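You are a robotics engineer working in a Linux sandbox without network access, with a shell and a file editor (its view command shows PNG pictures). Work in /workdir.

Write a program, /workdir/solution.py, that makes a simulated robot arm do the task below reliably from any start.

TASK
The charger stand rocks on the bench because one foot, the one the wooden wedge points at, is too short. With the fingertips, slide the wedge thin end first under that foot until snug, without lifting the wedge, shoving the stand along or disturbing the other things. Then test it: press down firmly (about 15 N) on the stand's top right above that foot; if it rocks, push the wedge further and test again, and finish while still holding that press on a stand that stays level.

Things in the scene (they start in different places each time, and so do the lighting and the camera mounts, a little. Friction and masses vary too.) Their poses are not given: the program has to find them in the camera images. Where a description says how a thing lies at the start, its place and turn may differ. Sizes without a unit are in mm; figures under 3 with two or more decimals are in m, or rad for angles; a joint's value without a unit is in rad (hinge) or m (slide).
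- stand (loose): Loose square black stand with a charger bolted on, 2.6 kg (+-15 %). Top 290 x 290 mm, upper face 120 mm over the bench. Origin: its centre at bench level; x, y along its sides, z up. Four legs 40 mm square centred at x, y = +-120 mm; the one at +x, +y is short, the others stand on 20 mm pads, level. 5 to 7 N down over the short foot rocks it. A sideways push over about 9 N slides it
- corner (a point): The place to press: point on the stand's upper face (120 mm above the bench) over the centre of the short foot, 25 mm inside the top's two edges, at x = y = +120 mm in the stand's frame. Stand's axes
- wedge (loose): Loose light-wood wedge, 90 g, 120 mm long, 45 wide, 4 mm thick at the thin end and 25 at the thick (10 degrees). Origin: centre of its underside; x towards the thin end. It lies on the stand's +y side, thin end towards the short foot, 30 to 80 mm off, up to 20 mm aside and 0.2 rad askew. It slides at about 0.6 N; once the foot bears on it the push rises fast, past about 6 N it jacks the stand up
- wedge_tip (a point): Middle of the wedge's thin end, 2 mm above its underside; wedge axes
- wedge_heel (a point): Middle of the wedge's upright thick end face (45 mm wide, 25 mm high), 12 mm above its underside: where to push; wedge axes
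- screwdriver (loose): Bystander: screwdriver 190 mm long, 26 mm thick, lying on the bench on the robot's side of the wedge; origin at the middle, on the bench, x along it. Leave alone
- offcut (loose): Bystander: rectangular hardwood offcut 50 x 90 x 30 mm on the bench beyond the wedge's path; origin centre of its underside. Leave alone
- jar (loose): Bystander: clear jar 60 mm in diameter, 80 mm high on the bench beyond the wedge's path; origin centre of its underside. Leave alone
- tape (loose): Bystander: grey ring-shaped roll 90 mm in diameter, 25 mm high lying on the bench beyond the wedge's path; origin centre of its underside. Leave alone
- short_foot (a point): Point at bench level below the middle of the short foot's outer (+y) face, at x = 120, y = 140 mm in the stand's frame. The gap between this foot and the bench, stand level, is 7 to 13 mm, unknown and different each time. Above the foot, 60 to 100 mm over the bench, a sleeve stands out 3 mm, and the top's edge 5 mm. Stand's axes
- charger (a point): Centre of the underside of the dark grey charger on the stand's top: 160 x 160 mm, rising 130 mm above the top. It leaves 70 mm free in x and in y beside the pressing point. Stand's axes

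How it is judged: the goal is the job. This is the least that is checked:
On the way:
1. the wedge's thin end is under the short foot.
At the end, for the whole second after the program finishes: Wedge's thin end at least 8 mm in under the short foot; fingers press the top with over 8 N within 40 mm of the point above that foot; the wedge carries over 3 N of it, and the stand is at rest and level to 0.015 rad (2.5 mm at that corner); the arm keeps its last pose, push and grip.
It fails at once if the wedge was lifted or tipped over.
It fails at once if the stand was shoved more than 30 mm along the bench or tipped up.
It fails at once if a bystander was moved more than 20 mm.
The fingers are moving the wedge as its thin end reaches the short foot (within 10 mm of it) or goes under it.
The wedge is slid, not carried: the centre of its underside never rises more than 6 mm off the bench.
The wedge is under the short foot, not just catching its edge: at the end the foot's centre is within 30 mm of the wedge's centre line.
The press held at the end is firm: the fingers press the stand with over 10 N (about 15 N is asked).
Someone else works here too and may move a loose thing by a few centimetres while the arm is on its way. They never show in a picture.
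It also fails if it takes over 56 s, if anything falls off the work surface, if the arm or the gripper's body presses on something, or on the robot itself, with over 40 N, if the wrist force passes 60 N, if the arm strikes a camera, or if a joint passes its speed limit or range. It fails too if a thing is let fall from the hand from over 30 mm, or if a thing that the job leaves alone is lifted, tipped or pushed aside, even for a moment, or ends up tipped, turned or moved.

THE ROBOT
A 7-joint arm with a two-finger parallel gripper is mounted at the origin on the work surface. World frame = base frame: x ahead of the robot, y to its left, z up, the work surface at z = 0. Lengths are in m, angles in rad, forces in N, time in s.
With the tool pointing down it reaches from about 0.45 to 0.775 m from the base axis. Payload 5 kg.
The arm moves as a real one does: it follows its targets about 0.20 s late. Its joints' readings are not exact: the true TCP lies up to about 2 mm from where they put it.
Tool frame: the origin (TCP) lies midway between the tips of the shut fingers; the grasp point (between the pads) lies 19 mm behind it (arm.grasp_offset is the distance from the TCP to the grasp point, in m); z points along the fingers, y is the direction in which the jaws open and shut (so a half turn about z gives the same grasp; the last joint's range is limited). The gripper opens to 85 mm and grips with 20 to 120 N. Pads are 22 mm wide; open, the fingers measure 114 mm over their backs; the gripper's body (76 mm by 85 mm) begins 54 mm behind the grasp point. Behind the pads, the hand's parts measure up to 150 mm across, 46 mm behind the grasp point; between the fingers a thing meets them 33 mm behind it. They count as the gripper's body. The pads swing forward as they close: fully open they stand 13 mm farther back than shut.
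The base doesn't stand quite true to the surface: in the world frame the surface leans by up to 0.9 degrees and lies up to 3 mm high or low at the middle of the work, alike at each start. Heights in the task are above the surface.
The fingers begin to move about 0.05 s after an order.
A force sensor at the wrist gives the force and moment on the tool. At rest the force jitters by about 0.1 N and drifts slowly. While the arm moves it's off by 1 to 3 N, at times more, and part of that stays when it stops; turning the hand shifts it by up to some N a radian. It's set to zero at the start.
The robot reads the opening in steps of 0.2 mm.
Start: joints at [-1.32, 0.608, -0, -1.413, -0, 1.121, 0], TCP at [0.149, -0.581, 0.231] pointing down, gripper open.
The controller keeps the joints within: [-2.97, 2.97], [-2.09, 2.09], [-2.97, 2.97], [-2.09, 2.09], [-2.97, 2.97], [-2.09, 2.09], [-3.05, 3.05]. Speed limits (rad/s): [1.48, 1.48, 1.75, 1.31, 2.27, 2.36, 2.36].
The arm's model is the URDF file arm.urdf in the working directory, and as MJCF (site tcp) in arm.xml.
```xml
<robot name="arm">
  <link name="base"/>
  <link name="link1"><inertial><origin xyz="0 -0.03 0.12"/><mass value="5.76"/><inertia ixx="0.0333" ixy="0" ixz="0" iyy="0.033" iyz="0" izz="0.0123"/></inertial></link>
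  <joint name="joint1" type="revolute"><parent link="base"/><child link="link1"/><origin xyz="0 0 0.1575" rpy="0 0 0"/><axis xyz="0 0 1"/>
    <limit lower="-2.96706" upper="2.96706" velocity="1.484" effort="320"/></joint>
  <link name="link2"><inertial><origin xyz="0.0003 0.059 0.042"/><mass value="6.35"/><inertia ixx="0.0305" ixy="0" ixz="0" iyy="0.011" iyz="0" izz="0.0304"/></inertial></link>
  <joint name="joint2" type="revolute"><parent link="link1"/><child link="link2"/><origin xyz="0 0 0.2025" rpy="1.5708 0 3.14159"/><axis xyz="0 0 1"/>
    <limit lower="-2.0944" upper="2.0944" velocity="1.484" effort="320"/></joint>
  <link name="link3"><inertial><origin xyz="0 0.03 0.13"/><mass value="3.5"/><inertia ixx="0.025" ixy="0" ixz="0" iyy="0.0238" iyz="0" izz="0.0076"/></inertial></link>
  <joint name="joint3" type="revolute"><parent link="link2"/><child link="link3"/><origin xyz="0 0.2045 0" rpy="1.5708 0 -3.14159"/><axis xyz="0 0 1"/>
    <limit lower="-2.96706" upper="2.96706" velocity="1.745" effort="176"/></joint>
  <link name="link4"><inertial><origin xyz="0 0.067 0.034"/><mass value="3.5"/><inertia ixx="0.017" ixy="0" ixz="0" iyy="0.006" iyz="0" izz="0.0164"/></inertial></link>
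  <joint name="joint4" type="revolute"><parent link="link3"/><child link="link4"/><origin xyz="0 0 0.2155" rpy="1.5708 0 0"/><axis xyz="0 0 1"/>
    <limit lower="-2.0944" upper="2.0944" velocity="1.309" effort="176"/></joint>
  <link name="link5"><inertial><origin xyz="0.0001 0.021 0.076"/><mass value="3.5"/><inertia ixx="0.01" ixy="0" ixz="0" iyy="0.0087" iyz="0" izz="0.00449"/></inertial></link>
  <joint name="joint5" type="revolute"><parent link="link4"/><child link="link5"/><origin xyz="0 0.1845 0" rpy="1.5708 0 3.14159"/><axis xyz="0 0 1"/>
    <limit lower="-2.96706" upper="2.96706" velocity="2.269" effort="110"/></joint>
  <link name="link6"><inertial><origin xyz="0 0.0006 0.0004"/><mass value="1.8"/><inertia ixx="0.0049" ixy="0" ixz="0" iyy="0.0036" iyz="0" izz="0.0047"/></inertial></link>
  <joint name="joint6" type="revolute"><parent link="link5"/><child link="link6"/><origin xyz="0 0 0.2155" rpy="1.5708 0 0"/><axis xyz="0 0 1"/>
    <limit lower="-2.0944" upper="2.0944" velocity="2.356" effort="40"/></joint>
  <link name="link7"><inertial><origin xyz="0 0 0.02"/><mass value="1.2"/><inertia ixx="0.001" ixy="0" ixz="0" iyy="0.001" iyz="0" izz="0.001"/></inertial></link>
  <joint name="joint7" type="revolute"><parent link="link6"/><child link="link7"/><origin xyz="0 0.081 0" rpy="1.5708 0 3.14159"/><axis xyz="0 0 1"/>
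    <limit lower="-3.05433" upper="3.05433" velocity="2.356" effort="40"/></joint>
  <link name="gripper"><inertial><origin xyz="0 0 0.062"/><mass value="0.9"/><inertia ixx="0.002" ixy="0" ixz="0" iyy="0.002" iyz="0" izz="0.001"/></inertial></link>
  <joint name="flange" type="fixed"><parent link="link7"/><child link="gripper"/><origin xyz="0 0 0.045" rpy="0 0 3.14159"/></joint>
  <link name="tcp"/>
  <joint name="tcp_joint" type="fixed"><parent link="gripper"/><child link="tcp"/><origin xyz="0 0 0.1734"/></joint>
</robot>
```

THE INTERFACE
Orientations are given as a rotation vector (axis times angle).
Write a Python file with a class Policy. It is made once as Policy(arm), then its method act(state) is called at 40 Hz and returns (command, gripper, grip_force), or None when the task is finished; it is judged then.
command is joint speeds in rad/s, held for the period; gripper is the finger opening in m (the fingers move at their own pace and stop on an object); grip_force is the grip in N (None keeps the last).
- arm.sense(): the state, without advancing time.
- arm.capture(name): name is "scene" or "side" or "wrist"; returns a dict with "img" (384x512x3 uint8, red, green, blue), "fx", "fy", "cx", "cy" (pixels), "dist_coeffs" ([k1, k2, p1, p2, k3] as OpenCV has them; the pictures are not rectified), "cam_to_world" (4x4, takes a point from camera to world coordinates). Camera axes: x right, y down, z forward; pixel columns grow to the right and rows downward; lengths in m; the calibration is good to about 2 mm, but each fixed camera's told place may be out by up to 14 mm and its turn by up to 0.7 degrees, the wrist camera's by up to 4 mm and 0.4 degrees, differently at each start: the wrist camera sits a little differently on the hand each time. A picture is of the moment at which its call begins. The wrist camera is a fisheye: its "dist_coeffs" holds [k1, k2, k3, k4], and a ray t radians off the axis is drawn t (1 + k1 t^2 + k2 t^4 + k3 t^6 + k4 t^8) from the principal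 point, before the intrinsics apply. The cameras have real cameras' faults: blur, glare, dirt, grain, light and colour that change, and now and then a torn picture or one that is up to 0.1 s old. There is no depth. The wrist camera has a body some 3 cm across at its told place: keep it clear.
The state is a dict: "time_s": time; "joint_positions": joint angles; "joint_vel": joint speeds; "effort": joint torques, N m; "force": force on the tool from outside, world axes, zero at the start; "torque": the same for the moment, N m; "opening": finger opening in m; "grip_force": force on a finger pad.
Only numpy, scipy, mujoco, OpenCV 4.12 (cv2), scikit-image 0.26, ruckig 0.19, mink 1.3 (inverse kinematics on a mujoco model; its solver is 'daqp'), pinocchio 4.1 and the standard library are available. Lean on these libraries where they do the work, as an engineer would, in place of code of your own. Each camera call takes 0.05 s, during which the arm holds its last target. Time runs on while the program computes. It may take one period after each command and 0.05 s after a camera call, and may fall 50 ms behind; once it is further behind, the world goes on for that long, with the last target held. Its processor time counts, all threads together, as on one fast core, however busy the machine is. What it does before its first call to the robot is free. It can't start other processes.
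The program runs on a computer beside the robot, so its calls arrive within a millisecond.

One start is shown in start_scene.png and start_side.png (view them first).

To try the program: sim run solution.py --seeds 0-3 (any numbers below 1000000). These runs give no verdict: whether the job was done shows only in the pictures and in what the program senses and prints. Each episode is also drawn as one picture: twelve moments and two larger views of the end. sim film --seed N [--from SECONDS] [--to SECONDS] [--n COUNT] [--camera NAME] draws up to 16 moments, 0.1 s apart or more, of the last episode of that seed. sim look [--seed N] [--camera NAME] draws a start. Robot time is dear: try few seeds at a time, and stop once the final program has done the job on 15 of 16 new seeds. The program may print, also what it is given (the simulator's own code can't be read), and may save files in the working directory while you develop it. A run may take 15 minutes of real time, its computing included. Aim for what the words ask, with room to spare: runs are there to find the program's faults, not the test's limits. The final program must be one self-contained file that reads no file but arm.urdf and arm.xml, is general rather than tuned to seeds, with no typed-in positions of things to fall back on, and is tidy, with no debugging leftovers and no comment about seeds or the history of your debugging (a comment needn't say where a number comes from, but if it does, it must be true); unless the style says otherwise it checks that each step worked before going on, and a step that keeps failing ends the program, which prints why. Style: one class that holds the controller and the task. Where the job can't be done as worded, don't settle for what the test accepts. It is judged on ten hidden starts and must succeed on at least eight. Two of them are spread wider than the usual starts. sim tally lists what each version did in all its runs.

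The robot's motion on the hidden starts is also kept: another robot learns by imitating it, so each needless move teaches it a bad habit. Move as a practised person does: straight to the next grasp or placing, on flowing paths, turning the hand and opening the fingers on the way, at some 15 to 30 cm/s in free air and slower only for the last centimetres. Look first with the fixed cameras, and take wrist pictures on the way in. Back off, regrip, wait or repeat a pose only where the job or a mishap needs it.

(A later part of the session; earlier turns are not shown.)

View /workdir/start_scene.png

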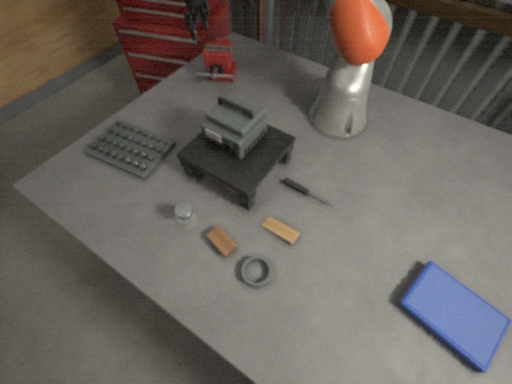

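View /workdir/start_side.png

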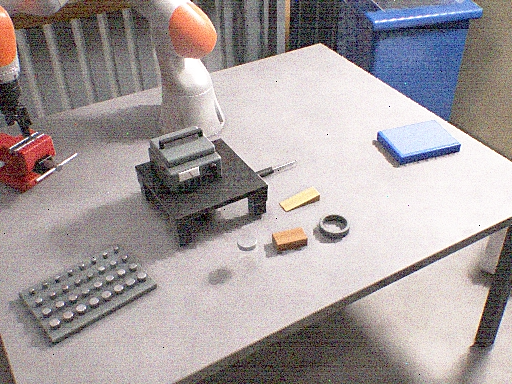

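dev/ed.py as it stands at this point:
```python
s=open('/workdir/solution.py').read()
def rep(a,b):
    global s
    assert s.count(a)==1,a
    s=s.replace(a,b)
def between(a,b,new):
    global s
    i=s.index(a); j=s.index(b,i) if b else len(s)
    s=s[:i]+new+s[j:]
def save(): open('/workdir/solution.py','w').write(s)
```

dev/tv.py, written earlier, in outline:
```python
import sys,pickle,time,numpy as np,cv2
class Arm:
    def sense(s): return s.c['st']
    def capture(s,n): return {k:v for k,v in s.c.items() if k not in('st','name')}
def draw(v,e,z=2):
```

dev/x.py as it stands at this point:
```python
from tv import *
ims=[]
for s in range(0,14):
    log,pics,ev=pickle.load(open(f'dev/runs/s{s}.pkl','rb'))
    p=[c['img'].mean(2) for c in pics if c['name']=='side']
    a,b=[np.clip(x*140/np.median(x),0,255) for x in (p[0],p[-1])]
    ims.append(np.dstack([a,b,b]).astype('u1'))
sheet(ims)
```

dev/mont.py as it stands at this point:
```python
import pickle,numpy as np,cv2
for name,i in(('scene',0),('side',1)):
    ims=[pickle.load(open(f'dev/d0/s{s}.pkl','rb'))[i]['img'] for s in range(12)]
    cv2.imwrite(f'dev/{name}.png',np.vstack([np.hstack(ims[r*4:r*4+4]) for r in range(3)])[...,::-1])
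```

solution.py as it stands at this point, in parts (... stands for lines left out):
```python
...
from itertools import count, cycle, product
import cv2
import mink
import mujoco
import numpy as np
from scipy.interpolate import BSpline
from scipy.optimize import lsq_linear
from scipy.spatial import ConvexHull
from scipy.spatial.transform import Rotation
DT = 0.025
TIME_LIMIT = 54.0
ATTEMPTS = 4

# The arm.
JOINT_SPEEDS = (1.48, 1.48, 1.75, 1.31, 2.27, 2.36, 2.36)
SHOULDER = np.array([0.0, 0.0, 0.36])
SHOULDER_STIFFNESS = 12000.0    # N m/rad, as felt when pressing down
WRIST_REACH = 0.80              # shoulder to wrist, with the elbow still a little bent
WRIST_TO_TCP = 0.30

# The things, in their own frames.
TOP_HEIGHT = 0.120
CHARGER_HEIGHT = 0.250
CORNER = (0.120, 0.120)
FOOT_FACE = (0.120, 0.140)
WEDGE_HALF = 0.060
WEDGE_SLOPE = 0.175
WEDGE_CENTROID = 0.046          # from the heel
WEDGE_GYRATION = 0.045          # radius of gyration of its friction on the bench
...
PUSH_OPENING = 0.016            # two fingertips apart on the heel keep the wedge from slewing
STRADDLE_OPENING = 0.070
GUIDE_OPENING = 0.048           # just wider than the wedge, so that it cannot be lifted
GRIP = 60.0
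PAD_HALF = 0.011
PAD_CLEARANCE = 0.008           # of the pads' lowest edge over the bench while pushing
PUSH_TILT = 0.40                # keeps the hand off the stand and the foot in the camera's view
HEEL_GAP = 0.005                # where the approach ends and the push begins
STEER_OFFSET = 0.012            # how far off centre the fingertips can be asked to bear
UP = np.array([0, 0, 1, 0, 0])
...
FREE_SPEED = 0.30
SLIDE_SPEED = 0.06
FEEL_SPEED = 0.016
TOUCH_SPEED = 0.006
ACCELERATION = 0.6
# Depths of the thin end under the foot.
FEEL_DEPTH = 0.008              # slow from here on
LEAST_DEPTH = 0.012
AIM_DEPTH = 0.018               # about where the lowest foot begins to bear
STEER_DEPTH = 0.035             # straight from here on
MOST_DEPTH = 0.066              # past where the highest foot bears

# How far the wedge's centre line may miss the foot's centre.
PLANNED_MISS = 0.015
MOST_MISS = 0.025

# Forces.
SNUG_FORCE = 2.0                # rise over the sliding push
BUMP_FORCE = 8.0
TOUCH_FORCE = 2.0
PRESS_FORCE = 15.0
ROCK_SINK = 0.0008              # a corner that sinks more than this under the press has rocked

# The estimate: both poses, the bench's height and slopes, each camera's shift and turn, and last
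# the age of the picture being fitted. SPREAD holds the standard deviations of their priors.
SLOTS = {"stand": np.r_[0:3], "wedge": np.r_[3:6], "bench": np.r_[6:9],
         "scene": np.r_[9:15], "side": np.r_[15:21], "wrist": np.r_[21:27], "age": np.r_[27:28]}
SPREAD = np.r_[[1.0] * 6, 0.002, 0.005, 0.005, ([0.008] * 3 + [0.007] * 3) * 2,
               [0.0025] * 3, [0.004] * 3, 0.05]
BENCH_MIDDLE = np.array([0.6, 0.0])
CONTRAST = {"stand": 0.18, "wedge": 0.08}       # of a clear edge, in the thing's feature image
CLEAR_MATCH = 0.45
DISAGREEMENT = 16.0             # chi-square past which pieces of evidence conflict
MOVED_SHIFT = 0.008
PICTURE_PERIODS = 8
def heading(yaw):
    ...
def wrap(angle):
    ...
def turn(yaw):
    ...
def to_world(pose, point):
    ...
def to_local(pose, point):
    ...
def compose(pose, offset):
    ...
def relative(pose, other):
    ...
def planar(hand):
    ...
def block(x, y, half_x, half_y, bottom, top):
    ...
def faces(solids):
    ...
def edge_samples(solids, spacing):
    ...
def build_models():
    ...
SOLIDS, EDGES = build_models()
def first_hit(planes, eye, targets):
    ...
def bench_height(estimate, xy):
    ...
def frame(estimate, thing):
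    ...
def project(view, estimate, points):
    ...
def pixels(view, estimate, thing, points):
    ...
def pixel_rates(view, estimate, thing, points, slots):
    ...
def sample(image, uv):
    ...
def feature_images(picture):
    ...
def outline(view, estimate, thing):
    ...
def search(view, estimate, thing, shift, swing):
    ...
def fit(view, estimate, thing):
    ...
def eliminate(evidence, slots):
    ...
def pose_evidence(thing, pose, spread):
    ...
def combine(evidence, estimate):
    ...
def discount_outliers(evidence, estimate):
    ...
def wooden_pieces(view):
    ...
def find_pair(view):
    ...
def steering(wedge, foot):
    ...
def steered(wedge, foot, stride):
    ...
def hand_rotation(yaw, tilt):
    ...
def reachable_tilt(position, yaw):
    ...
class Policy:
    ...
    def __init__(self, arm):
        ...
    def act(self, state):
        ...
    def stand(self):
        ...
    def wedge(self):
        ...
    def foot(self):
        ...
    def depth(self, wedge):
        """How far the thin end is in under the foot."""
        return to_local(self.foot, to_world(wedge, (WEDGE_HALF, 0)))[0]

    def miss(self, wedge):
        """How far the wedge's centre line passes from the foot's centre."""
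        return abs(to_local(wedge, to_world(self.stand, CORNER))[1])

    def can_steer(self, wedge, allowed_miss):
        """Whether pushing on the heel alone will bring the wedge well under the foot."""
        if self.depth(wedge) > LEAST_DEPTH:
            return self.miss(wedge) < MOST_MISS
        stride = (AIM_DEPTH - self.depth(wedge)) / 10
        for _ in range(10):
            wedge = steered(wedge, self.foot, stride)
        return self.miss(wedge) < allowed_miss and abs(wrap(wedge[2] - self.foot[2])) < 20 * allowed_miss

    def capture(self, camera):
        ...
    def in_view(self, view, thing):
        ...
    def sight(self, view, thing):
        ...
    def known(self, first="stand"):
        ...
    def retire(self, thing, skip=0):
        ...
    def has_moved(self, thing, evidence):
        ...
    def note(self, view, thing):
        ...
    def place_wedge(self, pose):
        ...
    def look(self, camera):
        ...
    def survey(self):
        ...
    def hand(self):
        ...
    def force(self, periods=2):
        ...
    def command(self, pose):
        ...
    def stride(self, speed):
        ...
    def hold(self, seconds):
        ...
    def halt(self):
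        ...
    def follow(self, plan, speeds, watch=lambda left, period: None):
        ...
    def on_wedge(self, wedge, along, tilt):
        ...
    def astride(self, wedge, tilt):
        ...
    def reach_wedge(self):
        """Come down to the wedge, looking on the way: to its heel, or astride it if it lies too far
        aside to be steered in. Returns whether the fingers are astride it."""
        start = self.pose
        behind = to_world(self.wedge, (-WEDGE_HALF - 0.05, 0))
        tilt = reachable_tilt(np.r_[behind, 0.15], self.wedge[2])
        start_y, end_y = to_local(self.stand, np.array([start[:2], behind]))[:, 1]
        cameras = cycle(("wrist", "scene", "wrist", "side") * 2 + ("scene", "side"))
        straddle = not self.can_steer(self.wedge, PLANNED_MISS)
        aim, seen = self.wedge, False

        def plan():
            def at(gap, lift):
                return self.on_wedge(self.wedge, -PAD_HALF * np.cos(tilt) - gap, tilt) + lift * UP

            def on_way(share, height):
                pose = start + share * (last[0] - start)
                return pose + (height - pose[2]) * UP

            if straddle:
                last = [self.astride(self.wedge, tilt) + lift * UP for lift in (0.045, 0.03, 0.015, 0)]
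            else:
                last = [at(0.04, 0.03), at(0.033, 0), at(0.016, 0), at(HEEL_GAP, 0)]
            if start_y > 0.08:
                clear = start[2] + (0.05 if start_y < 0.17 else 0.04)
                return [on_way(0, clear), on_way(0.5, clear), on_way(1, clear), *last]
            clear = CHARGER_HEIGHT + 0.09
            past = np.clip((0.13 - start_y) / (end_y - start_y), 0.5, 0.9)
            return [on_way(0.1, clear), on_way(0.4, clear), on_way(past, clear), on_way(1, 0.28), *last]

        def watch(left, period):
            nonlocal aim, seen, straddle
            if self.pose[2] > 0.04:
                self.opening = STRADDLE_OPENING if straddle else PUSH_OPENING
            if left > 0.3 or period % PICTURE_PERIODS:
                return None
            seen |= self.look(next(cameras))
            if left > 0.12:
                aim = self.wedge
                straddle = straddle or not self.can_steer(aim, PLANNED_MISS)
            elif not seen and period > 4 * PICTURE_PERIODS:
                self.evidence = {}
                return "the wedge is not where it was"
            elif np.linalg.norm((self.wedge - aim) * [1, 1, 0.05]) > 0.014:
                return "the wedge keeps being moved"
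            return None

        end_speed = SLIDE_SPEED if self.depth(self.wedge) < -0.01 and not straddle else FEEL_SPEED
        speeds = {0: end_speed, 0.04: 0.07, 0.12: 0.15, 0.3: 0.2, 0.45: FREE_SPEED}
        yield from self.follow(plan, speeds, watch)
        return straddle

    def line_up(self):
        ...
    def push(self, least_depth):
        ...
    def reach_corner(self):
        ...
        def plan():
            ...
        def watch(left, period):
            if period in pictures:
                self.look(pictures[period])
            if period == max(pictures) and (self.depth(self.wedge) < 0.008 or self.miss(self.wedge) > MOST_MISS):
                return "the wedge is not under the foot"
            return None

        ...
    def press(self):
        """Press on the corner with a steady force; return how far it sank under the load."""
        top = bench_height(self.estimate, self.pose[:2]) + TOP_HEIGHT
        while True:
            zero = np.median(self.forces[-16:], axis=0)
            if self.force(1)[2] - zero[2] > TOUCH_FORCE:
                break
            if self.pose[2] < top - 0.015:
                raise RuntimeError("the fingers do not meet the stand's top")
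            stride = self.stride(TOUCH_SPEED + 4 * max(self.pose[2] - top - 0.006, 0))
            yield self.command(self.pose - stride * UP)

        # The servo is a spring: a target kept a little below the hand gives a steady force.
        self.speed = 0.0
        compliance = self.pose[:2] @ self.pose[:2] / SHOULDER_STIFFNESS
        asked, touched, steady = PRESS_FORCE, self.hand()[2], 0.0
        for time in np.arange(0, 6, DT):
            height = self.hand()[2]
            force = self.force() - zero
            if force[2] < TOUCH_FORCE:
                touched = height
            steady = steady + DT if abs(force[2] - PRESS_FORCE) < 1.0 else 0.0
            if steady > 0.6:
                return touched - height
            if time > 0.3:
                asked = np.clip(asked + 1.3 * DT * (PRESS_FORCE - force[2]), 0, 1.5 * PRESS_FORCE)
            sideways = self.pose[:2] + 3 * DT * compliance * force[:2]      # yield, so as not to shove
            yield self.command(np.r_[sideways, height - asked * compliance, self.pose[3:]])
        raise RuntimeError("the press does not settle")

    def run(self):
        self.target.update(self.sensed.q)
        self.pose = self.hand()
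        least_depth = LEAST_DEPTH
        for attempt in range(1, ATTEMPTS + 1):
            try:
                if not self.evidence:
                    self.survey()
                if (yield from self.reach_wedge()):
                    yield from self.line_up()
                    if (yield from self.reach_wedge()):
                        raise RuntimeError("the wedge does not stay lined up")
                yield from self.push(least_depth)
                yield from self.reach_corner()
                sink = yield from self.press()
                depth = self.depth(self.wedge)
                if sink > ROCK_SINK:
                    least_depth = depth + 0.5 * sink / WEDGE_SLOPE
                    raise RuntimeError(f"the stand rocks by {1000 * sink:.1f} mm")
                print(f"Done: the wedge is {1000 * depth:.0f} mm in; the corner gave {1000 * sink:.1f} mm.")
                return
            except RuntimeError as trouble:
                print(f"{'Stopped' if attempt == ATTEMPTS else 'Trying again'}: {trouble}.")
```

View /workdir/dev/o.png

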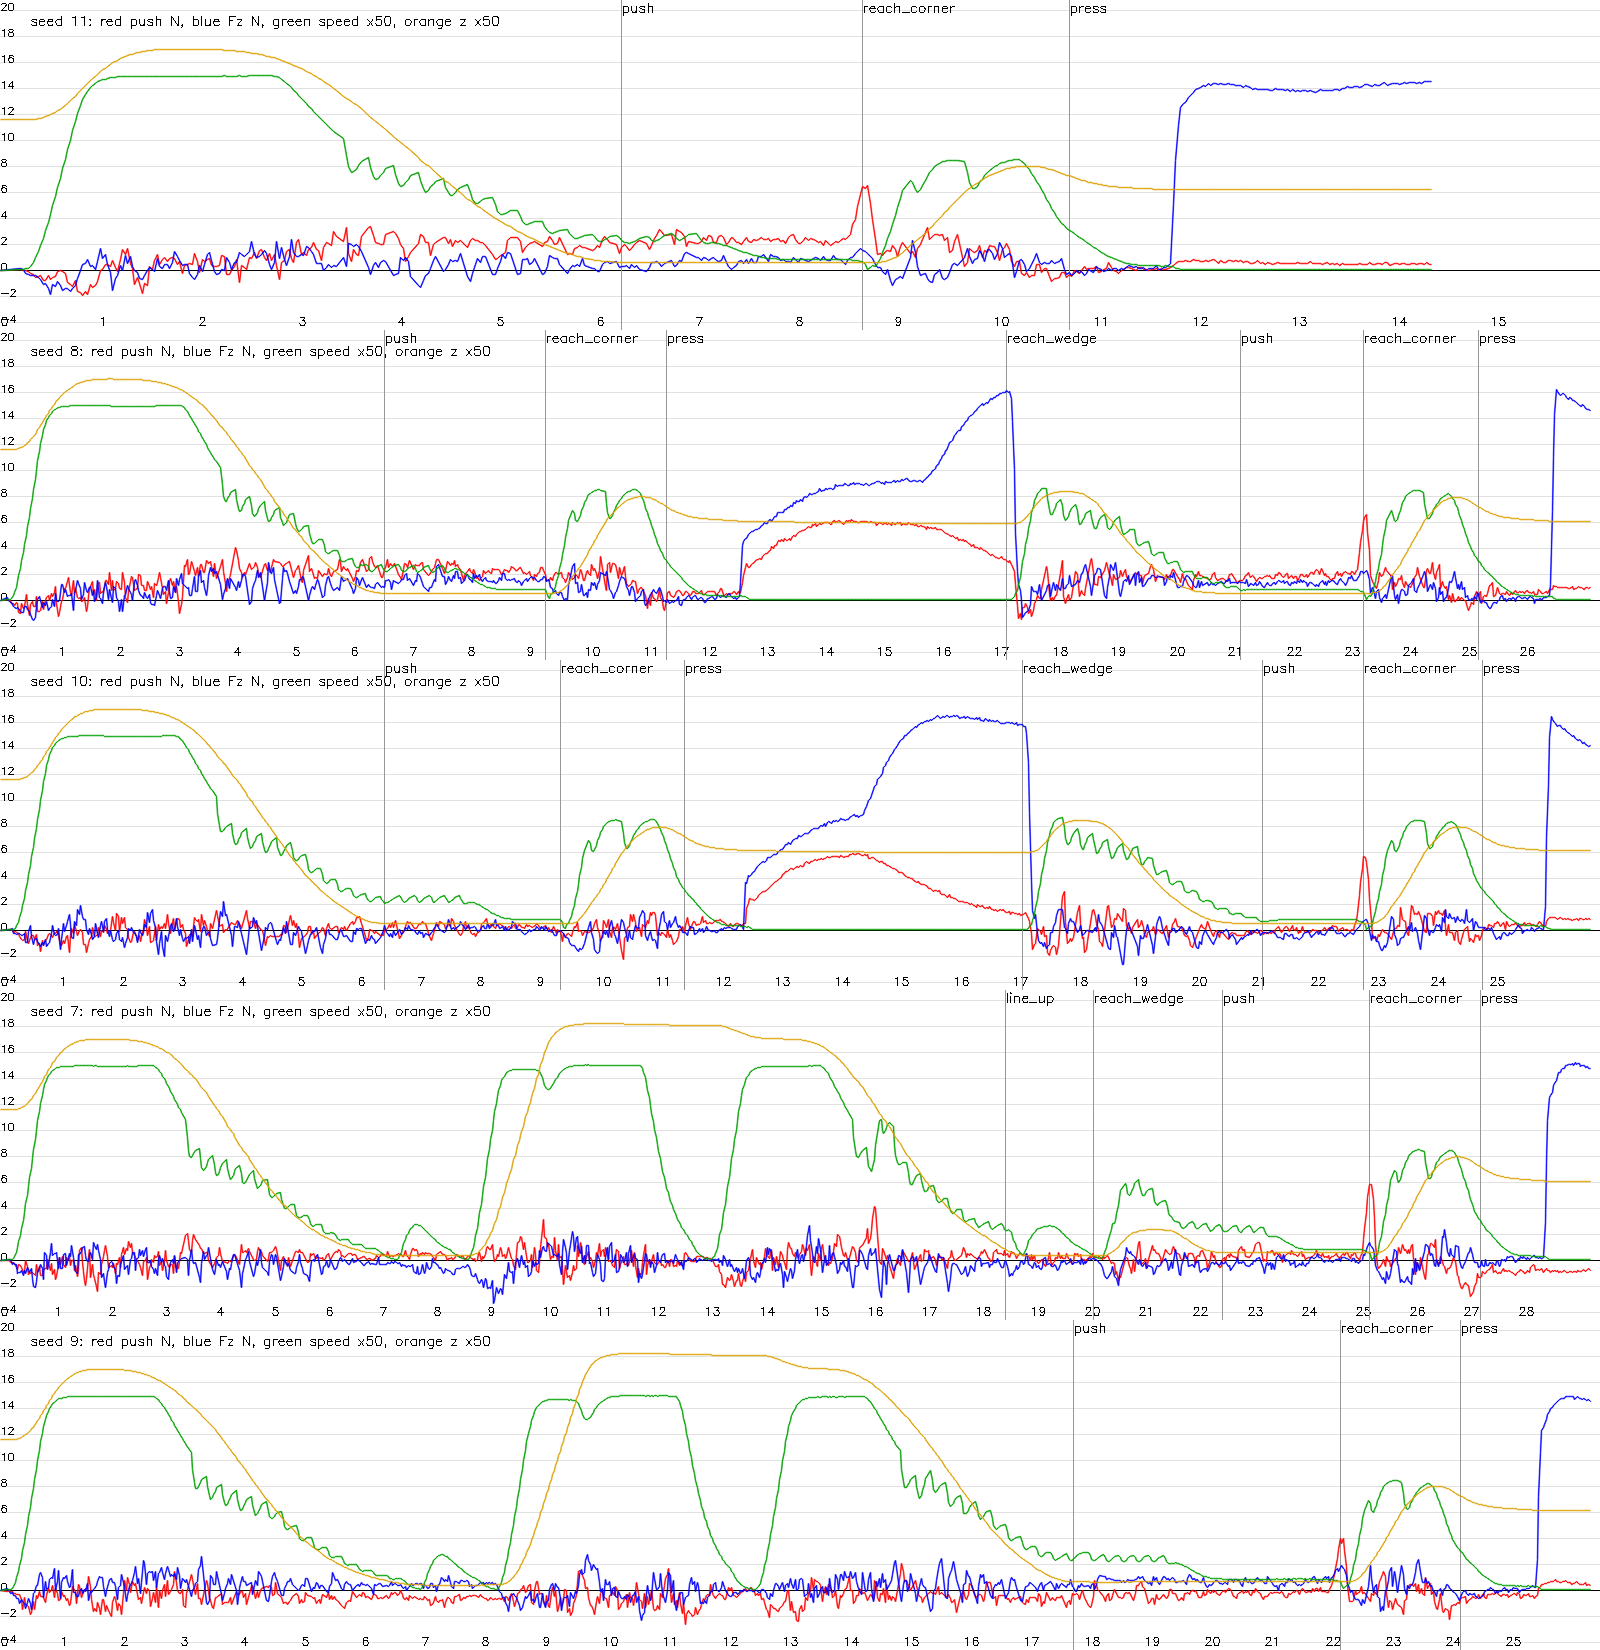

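```bash
cd /workdir/dev; python - <<'E'
from ed import *
rep("clear = start[2] + (0.05 if start_y < 0.17 else 0.04)","clear = start[2] + 0.05")
rep('''            if self.pose[2] > 0.04:
''','''            if straddle or self.hand()[2] > 0.04:
''')
rep("elif not seen and period > 4 * PICTURE_PERIODS:","elif not seen and period > 4 * PICTURE_PERIODS and self.depth(aim) < 0:")
rep('''                if not self.evidence:
                    self.survey()
''','''                if self.evidence:
                    self.look("side")
                    self.look("scene")
                else:
                    self.survey()
''')
rep("abs(force[2] - PRESS_FORCE) < 1.0","abs(force[2] - PRESS_FORCE) < 1.5")
rep("if steady > 0.6:","if steady > 0.8 or touched - height > 2 * ROCK_SINK:")
rep("asked, touched, steady = PRESS_FORCE,","asked, touched, steady = 1.04 * PRESS_FORCE,")
rep("self.pose[:2] + 3 * DT * compliance","self.pose[:2] + 2 * DT * compliance")
rep("return self.miss(wedge) < allowed_miss and abs(wrap(wedge[2] - self.foot[2])) < 20 * allowed_miss","return self.miss(wedge) < PLANNED_MISS and abs(wrap(wedge[2] - self.foot[2])) < PLANNED_SKEW")
rep("def can_steer(self, wedge, allowed_miss):","def can_steer(self, wedge):")
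rep("self.can_steer(self.wedge, PLANNED_MISS)","self.can_steer(self.wedge)")
rep("self.can_steer(aim, PLANNED_MISS)","self.can_steer(aim)")
rep('''# How far the wedge's centre line may miss the foot's centre.
PLANNED_MISS = 0.015
''','''# How far the wedge's centre line may miss the foot's centre, and how askew it may go in.
PLANNED_MISS = 0.015
PLANNED_SKEW = 0.3
''')
rep('''            if period == max(pictures) and (self.depth(self.wedge) < 0.008 or self.miss(self.wedge) > MOST_MISS):
                return "the wedge is not under the foot"
            return None
''','''            under = self.depth(self.wedge) > 0.008 and self.miss(self.wedge) < MOST_MISS
            return None if under or period != max(pictures) else "the wedge is not under the foot"
''')
rep("1.04 * PRESS_FORCE","PRESS_FORCE")
rep("SHOULDER_STIFFNESS = 12000.0","SHOULDER_STIFFNESS = 11500.0")
save()
E
cat > kin.py <<'E'
import sys;sys.path.insert(0,'.')
import numpy as np, solution as S
from itertools import product
np.set_printoptions(precision=3,suppress=True,linewidth=200)
rng=np.random.default_rng(0)
def pts(b):
    lo,hi=b.min(0),b.max(0); return np.array(list(product(*[np.linspace(lo[i],hi[i],5) for i in range(3)])))
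H=np.vstack([pts(b) for b in [S.block(0,0,.011,.018,-.05,0),S.block(0,0,.02,.065,-.12,-.06),S.block(0,0,.043,.043,-.175,-.07),S.block(0,0,.06,.06,-.33,-.2),S.block(.084,0,.018,.018,-.165,-.125)]])
def dist(P,c,h): return np.linalg.norm(np.maximum(abs(P-c)-h,0),axis=1).min()
class P(S.Policy):
    def survey(s): s.estimate[:6]=s.truth; s.evidence={'stand':[],'wedge':[]}
    def look(s,c): return True
    def capture(s,c): return {'name':'wrist'}
    def sight(s,*a): return None
    def press(s): s.ph='press'; yield from s.hold(.5); return 0
for k in range(60):
    while 1:
        st=np.r_[rng.uniform(.33,.66),rng.uniform(-.36,.2),rng.uniform(-.35,.35)]
        w=S.compose(S.compose(st,(.12,.14,-np.pi/2)),(-.06-rng.uniform(.02,.1),rng.uniform(-.03,.03),rng.uniform(-.3,.3)))
        r=[np.linalg.norm(x) for x in(S.to_world(w,(-.07,0)),S.to_world(st,(.12,.12)))]
        if min(r)>.45 and max(r)<.79: break
    p=P(None); p.truth=np.r_[st,w]; p.ph=''; q=np.array([-1.32,.608,0,-1.413,0,1.121,0]); qt=q.copy(); q1=q.copy(); t=0
    ch=tp=9; err=vm=0; tilt=0; qm=0
    import io,contextlib; buf=io.StringIO()
    with contextlib.redirect_stdout(buf):
      while 1:
        f=np.zeros(3)
        if p.pose is not None and p.depth(p.wedge)>.052 and p.pose[2]<.02: f[:2]=-4*S.heading(p.pose[3])
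        o=p.act(dict(time_s=t,joint_positions=q,force=f))
        if o is None: break
        qt+=o[0]*.025; q1+=(qt-q1)*.17; v=(q1-q)*.3/.025; q=q+v*.025; t+=.025
        vm=max(vm,(abs(v)/S.JOINT_SPEEDS).max()); qm=max(qm,(abs(q)/[2.97,2.09,2.97,2.09,2.97,2.09,3.05]).max())
        err=max(err,np.linalg.norm(p.target.get_transform_frame_to_world('tcp','site').translation()-p.pose[:3]) if p.speed>0 else 0)
        T=p.sensed.get_transform_frame_to_world('tcp','site').as_matrix(); W=(H@T[:3,:3].T+T[:3,3]-np.r_[st[:2],0])@S.turn(st[2])
        ch=min(ch,dist(W,[-.03,-.03,.185],[.08,.08,.065])); tilt=max(tilt,p.pose[4])
        if np.linalg.norm(T[:2,3]-S.to_world(st,(.12,.12)))>.015: tp=min(tp,dist(W,[0,0,.06],[.145,.145,.06]))
    print(st,np.array(r),'t %.1f tilt %.2f charger %.0f stand %.0f ikerr %.1f v %.2f q %.2f miss %.0f'%(t,tilt,ch*1e3,tp*1e3,err*1e3,vm,qm,1e3*p.miss(p.wedge)),buf.getvalue()[:22].strip())
E
cd ..; OMP_NUM_THREADS=1 python dev/kin.py
cat > dev/x.py <<'E'
from tv import *
for s in range(14):
    cs=[c for c in pickle.load(open(f'dev/d0/s{s}.pkl','rb')) if c['name']!='wrist']; arm=Arm(); P=S.Policy(arm); o=''
    for c in cs[:4]:
        arm.c=c; v=P.capture(c['name']); t=time.process_time(); e,sc=S.find_pair(v); o+=' | %s %.2f %s %.2fs'%(c['name'],sc,e[:3].round(2),time.process_time()-t)
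    print(s,o)
E
OMP_NUM_THREADS=1 python dev/x.py
```

```text
[ 0.54  -0.209 -0.321] [0.747 0.705] t 15.5 tilt 0.40 charger 38 stand 35 ikerr 0.1 v 0.47 q 0.77 miss 0 Done: the wedge is 53
[ 0.613 -0.341  0.161] [0.703 0.741] t 11.9 tilt 0.40 charger 38 stand 36 ikerr 0.1 v 0.47 q 0.82 miss 3 Done: the wedge is 53
[ 0.429 -0.123 -0.33 ] [0.655 0.583] t 12.1 tilt 0.40 charger 38 stand 36 ikerr 0.1 v 0.53 q 0.87 miss 2 Done: the wedge is 53
[ 0.533 -0.145  0.348] [0.579 0.605] t 13.3 tilt 0.40 charger 38 stand 36 ikerr 0.1 v 0.67 q 0.98 miss 1 Done: the wedge is 53
[ 0.557 -0.142 -0.255] [0.787 0.706] t 13.2 tilt 0.00 charger 38 stand 13 ikerr 0.1 v 0.62 q 0.79 miss 0 Done: the wedge is 53
[0.49  0.138 0.304] [0.709 0.638] t 13.2 tilt 0.35 charger 38 stand 35 ikerr 7.5 v 0.71 q 0.99 miss 0 Done: the wedge is 53
[ 0.526 -0.171 -0.076] [0.677 0.658] t 13.2 tilt 0.40 charger 38 stand 36 ikerr 0.1 v 0.55 q 0.89 miss 0 Done: the wedge is 53
[0.358 0.106 0.201] [0.632 0.515] t 12.9 tilt 0.40 charger 38 stand 36 ikerr 15.8 v 0.76 q 0.99 miss 0 Done: the wedge is 53
[ 0.441 -0.276 -0.035] [0.58  0.587] t 12.7 tilt 0.40 charger 38 stand 36 ikerr 0.1 v 0.55 q 0.88 miss 3 Done: the wedge is 53
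[ 0.464 -0.249 -0.286] [0.657 0.635] t 12.5 tilt 0.40 charger 38 stand 36 ikerr 0.1 v 0.51 q 0.84 miss 0 Done: the wedge is 53
[ 0.396  0.168 -0.094] [0.699 0.594] t 12.9 tilt 0.40 charger 38 stand 36 ikerr 4.8 v 0.71 q 0.99 miss 4 Done: the wedge is 53
[ 0.475  0.175 -0.   ] [0.764 0.664] t 13.4 tilt 0.10 charger 38 stand 22 ikerr 0.1 v 0.68 q 0.96 miss 3 Done: the wedge is 53
[ 0.643 -0.102  0.18 ] [0.733 0.741] t 12.9 tilt 0.40 charger 38 stand 36 ikerr 0.1 v 0.54 q 0.90 miss 1 Done: the wedge is 53
[0.467 0.051 0.148] [0.655 0.598] t 13.8 tilt 0.40 charger 38 stand 36 ikerr 11.8 v 0.73 q 0.99 miss 0 Done: the wedge is 53
[0.379 0.185 0.273] [0.694 0.569] t 14.0 tilt 0.30 charger 38 stand 35 ikerr 30.7 v 0.82 q 0.99 miss 1 Done: the wedge is 53
[0.343 0.05  0.08 ] [0.589 0.487] t 12.4 tilt 0.40 charger 38 stand 36 ikerr 4.3 v 0.71 q 0.99 miss 1 Done: the wedge is 53
[ 0.58  -0.073  0.3  ] [0.693 0.664] t 12.4 tilt 0.40 charger 38 stand 36 ikerr 0.1 v 0.57 q 0.91 miss 0 Done: the wedge is 53
[ 0.444 -0.119  0.326] [0.505 0.52 ] t 12.6 tilt 0.40 charger 38 stand 36 ikerr 11.2 v 0.74 q 0.99 miss 2 Done: the wedge is 53
[ 0.333 -0.156 -0.295] [0.545 0.489] t 12.7 tilt 0.40 charger 38 stand 36 ikerr 0.1 v 0.61 q 0.93 miss 0 Done: the wedge is 53
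[ 0.641 -0.289  0.255] [0.68  0.741] t 11.7 tilt 0.40 charger 38 stand 36 ikerr 0.1 v 0.50 q 0.84 miss 1 Done: the wedge is 53
[0.491 0.187 0.193] [0.73  0.671] t 13.3 tilt 0.35 charger 38 stand 35 ikerr 12.0 v 0.72 q 0.99 miss 0 Done: the wedge is 53
[0.461 0.15  0.043] [0.734 0.638] t 13.6 tilt 0.15 charger 38 stand 27 ikerr 0.1 v 0.66 q 0.97 miss 1 Done: the wedge is 53
[ 0.503 -0.31   0.337] [0.468 0.597] t 12.1 tilt 0.40 charger 38 stand 36 ikerr 7.3 v 0.66 q 0.99 miss 1 Done: the wedge is 53
[ 0.521 -0.023  0.324] [0.606 0.61 ] t 12.2 tilt 0.40 charger 38 stand 36 ikerr 1.2 v 0.68 q 0.99 miss 1 Done: the wedge is 53
[ 0.388 -0.143 -0.306] [0.609 0.543] t 12.9 tilt 0.40 charger 38 stand 36 ikerr 0.1 v 0.56 q 0.90 miss 2 Done: the wedge is 53
[ 0.618 -0.096  0.289] [0.73  0.701] t 13.4 tilt 0.40 charger 38 stand 36 ikerr 0.1 v 0.60 q 0.91 miss 0 Done: the wedge is 53
[ 0.552 -0.182  0.148] [0.631 0.655] t 12.5 tilt 0.40 charger 38 stand 36 ikerr 0.1 v 0.57 q 0.92 miss 1 Done: the wedge is 53
[ 0.361 -0.036 -0.212] [0.604 0.506] t 13.2 tilt 0.40 charger 38 stand 36 ikerr 0.1 v 0.66 q 0.97 miss 1 Done: the wedge is 53
[0.39  0.179 0.211] [0.696 0.58 ] t 13.5 tilt 0.40 charger 38 stand 36 ikerr 25.7 v 0.80 q 0.99 miss 2 Done: the wedge is 53
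[0.564 0.082 0.209] [0.77  0.693] t 13.2 tilt 0.00 charger 38 stand 13 ikerr 0.1 v 0.62 q 0.91 miss 0 Done: the wedge is 53
[ 0.45  -0.126  0.029] [0.602 0.566] t 12.1 tilt 0.40 charger 38 stand 36 ikerr 0.1 v 0.58 q 0.91 miss 4 Done: the wedge is 53
[ 0.608 -0.123  0.336] [0.646 0.683] t 13.4 tilt 0.40 charger 38 stand 36 ikerr 0.1 v 0.61 q 0.95 miss 1 Done: the wedge is 53
[ 0.632 -0.093  0.255] [0.691 0.719] t 13.1 tilt 0.40 charger 38 stand 36 ikerr 0.1 v 0.58 q 0.93 miss 0 Done: the wedge is 53
[ 0.518 -0.307 -0.076] [0.662 0.676] t 11.7 tilt 0.40 charger 38 stand 36 ikerr 0.1 v 0.49 q 0.82 miss 0 Done: the wedge is 53
[ 0.47  -0.032 -0.264] [0.737 0.619] t 13.6 tilt 0.25 charger 38 stand 35 ikerr 0.1 v 0.63 q 0.89 miss 1 Done: the wedge is 53
[0.506 0.095 0.348] [0.656 0.629] t 13.0 tilt 0.40 charger 38 stand 36 ikerr 12.9 v 0.74 q 0.99 miss 2 Done: the wedge is 53
[ 0.579 -0.114  0.062] [0.729 0.691] t 12.4 tilt 0.40 charger 38 stand 36 ikerr 0.1 v 0.62 q 0.87 miss 0 Done: the wedge is 53
[0.393 0.123 0.045] [0.707 0.565] t 13.4 tilt 0.20 charger 38 stand 32 ikerr 0.1 v 0.66 q 0.97 miss 0 Done: the wedge is 53
[ 0.56  -0.176 -0.227] [0.764 0.709] t 13.0 tilt 0.05 charger 38 stand 17 ikerr 0.1 v 0.56 q 0.79 miss 1 Done: the wedge is 53
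[ 0.641 -0.248  0.009] [0.724 0.771] t 11.9 tilt 0.40 charger 38 stand 36 ikerr 0.1 v 0.48 q 0.83 miss 1 Done: the wedge is 53
[ 0.59  -0.048 -0.194] [0.781 0.733] t 13.2 tilt 0.00 charger 38 stand 13 ikerr 0.1 v 0.61 q 0.83 miss 1 Done: the wedge is 53
[0.567 0.002 0.078] [0.713 0.689] t 12.5 tilt 0.40 charger 38 stand 36 ikerr 0.1 v 0.61 q 0.92 miss 1 Done: the wedge is 53
[0.46  0.196 0.297] [0.709 0.641] t 13.0 tilt 0.40 charger 38 stand 36 ikerr 21.3 v 0.77 q 0.99 miss 1 Done: the wedge is 53
[ 0.375 -0.185  0.151] [0.48  0.478] t 13.0 tilt 0.40 charger 38 stand 36 ikerr 5.9 v 0.72 q 0.99 miss 1 Done: the wedge is 53
[ 0.601 -0.032 -0.016] [0.771 0.728] t 13.0 tilt 0.00 charger 38 stand 13 ikerr 0.1 v 0.61 q 0.84 miss 8 Done: the wedge is 53
[ 0.521 -0.253  0.333] [0.543 0.604] t 11.7 tilt 0.40 charger 38 stand 36 ikerr 0.1 v 0.60 q 0.94 miss 1 Done: the wedge is 53
[0.407 0.059 0.101] [0.629 0.548] t 13.5 tilt 0.40 charger 38 stand 36 ikerr 12.2 v 0.74 q 0.99 miss 2 Done: the wedge is 53
[ 0.502 -0.121 -0.322] [0.759 0.655] t 12.4 tilt 0.05 charger 38 stand 17 ikerr 0.1 v 0.59 q 0.78 miss 1 Done: the wedge is 53
[ 0.577 -0.311 -0.052] [0.677 0.73 ] t 12.2 tilt 0.40 charger 38 stand 36 ikerr 0.1 v 0.49 q 0.84 miss 0 Done: the wedge is 53
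[ 0.361 -0.357 -0.124] [0.498 0.556] t 12.6 tilt 0.40 charger 38 stand 36 ikerr 0.1 v 0.60 q 0.94 miss 0 Done: the wedge is 53
[ 0.387 -0.032  0.321] [0.54  0.478] t 13.2 tilt 0.40 charger 38 stand 36 ikerr 28.0 v 0.82 q 0.99 miss 2 Done: the wedge is 53
[ 0.504 -0.233  0.194] [0.573 0.606] t 11.9 tilt 0.40 charger 38 stand 35 ikerr 0.1 v 0.58 q 0.92 miss 1 Done: the wedge is 53
[ 0.559 -0.032  0.163] [0.705 0.666] t 13.1 tilt 0.40 charger 38 stand 36 ikerr 0.1 v 0.61 q 0.93 miss 1 Done: the wedge is 53
[0.406 0.029 0.137] [0.614 0.534] t 12.7 tilt 0.40 charger 38 stand 35 ikerr 6.3 v 0.71 q 0.99 miss 5 Done: the wedge is 53
[ 0.505  0.111 -0.009] [0.765 0.667] t 13.4 tilt 0.00 charger 38 stand 13 ikerr 0.1 v 0.64 q 0.92 miss 3 Done: the wedge is 53
[0.565 0.113 0.124] [0.784 0.713] t 13.3 tilt 0.00 charger 38 stand 13 ikerr 0.1 v 0.66 q 0.92 miss 1 Done: the wedge is 53
[ 0.395 -0.004  0.202] [0.564 0.508] t 13.1 tilt 0.40 charger 38 stand 36 ikerr 14.2 v 0.75 q 0.99 miss 3 Done: the wedge is 53
[ 0.497  0.097 -0.198] [0.776 0.666] t 12.8 tilt 0.00 charger 38 stand 13 ikerr 0.1 v 0.70 q 0.87 miss 1 Done: the wedge is 53
[0.352 0.073 0.225] [0.571 0.493] t 12.9 tilt 0.40 charger 38 stand 36 ikerr 30.3 v 0.84 q 0.99 miss 2 Done: the wedge is 53
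[ 0.449 -0.037  0.019] [0.631 0.573] t 12.7 tilt 0.40 charger 38 stand 36 ikerr 0.1 v 0.63 q 0.96 miss 1 Done: the wedge is 53
0  | scene 0.71 [ 0.49 -0.16 -0.1 ] 0.15s | side 0.76 [ 0.48 -0.14 -0.11] 0.14s | scene 0.71 [ 0.48 -0.16 -0.12] 0.14s | side 0.76 [ 0.48 -0.14 -0.11] 0.14s
1  | scene 0.87 [0.48 0.03 0.2 ] 0.08s | side 0.77 [0.48 0.03 0.18] 0.15s | scene 0.87 [0.48 0.03 0.2 ] 0.08s | side 0.77 [0.48 0.03 0.15] 0.16s
2  | scene 0.68 [ 0.52 -0.13 -0.1 ] 0.15s | side 0.64 [ 0.55 -0.14 -0.08] 0.15s | scene 0.68 [ 0.52 -0.13 -0.1 ] 0.15s | side 0.66 [ 0.55 -0.14 -0.08] 0.15s
3  | scene 0.71 [ 0.48 -0.14  0.06] 0.14s | side 0.71 [ 0.5  -0.15  0.01] 0.07s | scene 0.71 [ 0.48 -0.14  0.06] 0.15s | side 0.71 [ 0.5  -0.15  0.01] 0.07s
4  | scene 0.78 [ 0.43 -0.22 -0.08] 0.14s | side 0.59 [ 0.43 -0.22 -0.05] 0.21s | scene 0.78 [ 0.43 -0.22 -0.08] 0.15s | side 0.60 [ 0.42 -0.21 -0.08] 0.22s
5  | scene 0.94 [ 0.56 -0.22 -0.  ] 0.14s | side 0.28 [ 0.58 -0.22 -0.09] 0.08s | scene 0.95 [ 0.56 -0.22 -0.03] 0.15s | side 0.30 [ 0.58 -0.22 -0.1 ] 0.08s
6  | scene 0.73 [ 0.41 -0.2  -0.  ] 0.14s | side 0.58 [ 0.44 -0.19 -0.05] 0.07s | scene 0.72 [ 0.41 -0.2  -0.01] 0.14s | side 0.57 [ 0.44 -0.19 -0.04] 0.08s
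7  | scene 0.71 [ 0.47 -0.07 -0.06] 0.07s | side 0.61 [ 0.48 -0.09 -0.04] 0.14s | scene 0.71 [ 0.47 -0.07 -0.06] 0.08s | side 0.61 [ 0.48 -0.08 -0.04] 0.16s
8  | scene 0.75 [ 0.48 -0.08  0.15] 0.15s | side 0.66 [ 0.45 -0.09  0.08] 0.08s | scene 0.75 [ 0.48 -0.08  0.15] 0.15s | side 0.65 [ 0.45 -0.09  0.12] 0.07s
9  | scene 0.87 [ 0.49 -0.19  0.13] 0.15s | side 0.58 [ 0.49 -0.19  0.11] 0.21s | scene 0.87 [ 0.49 -0.19  0.13] 0.15s | side 0.58 [ 0.49 -0.19  0.11] 0.20s
10  | scene 0.77 [ 0.44 -0.15 -0.08] 0.14s | side 0.63 [ 0.41 -0.13 -0.08] 0.07s | scene 0.77 [ 0.44 -0.15 -0.08] 0.20s | side 0.62 [ 0.41 -0.13 -0.08] 0.07s
11  | scene 0.82 [ 0.51 -0.25 -0.09] 0.15s | side 0.82 [ 0.5  -0.25 -0.11] 0.15s | scene 0.83 [ 0.5  -0.25 -0.13] 0.15s | side 0.81 [ 0.5  -0.25 -0.09] 0.14s
12  | scene 0.91 [ 0.5  -0.14 -0.07] 0.15s | side 0.68 [ 0.48 -0.15 -0.03] 0.14s | scene 0.91 [ 0.5  -0.14 -0.07] 0.15s | side 0.70 [ 0.48 -0.14 -0.03] 0.15s
13  | scene 0.89 [ 0.48 -0.03 -0.07] 0.14s | side 0.64 [ 0.46 -0.02 -0.04] 0.15s | scene 0.89 [ 0.48 -0.03 -0.07] 0.15s | side 0.64 [ 0.46 -0.02 -0.04] 0.15s
```

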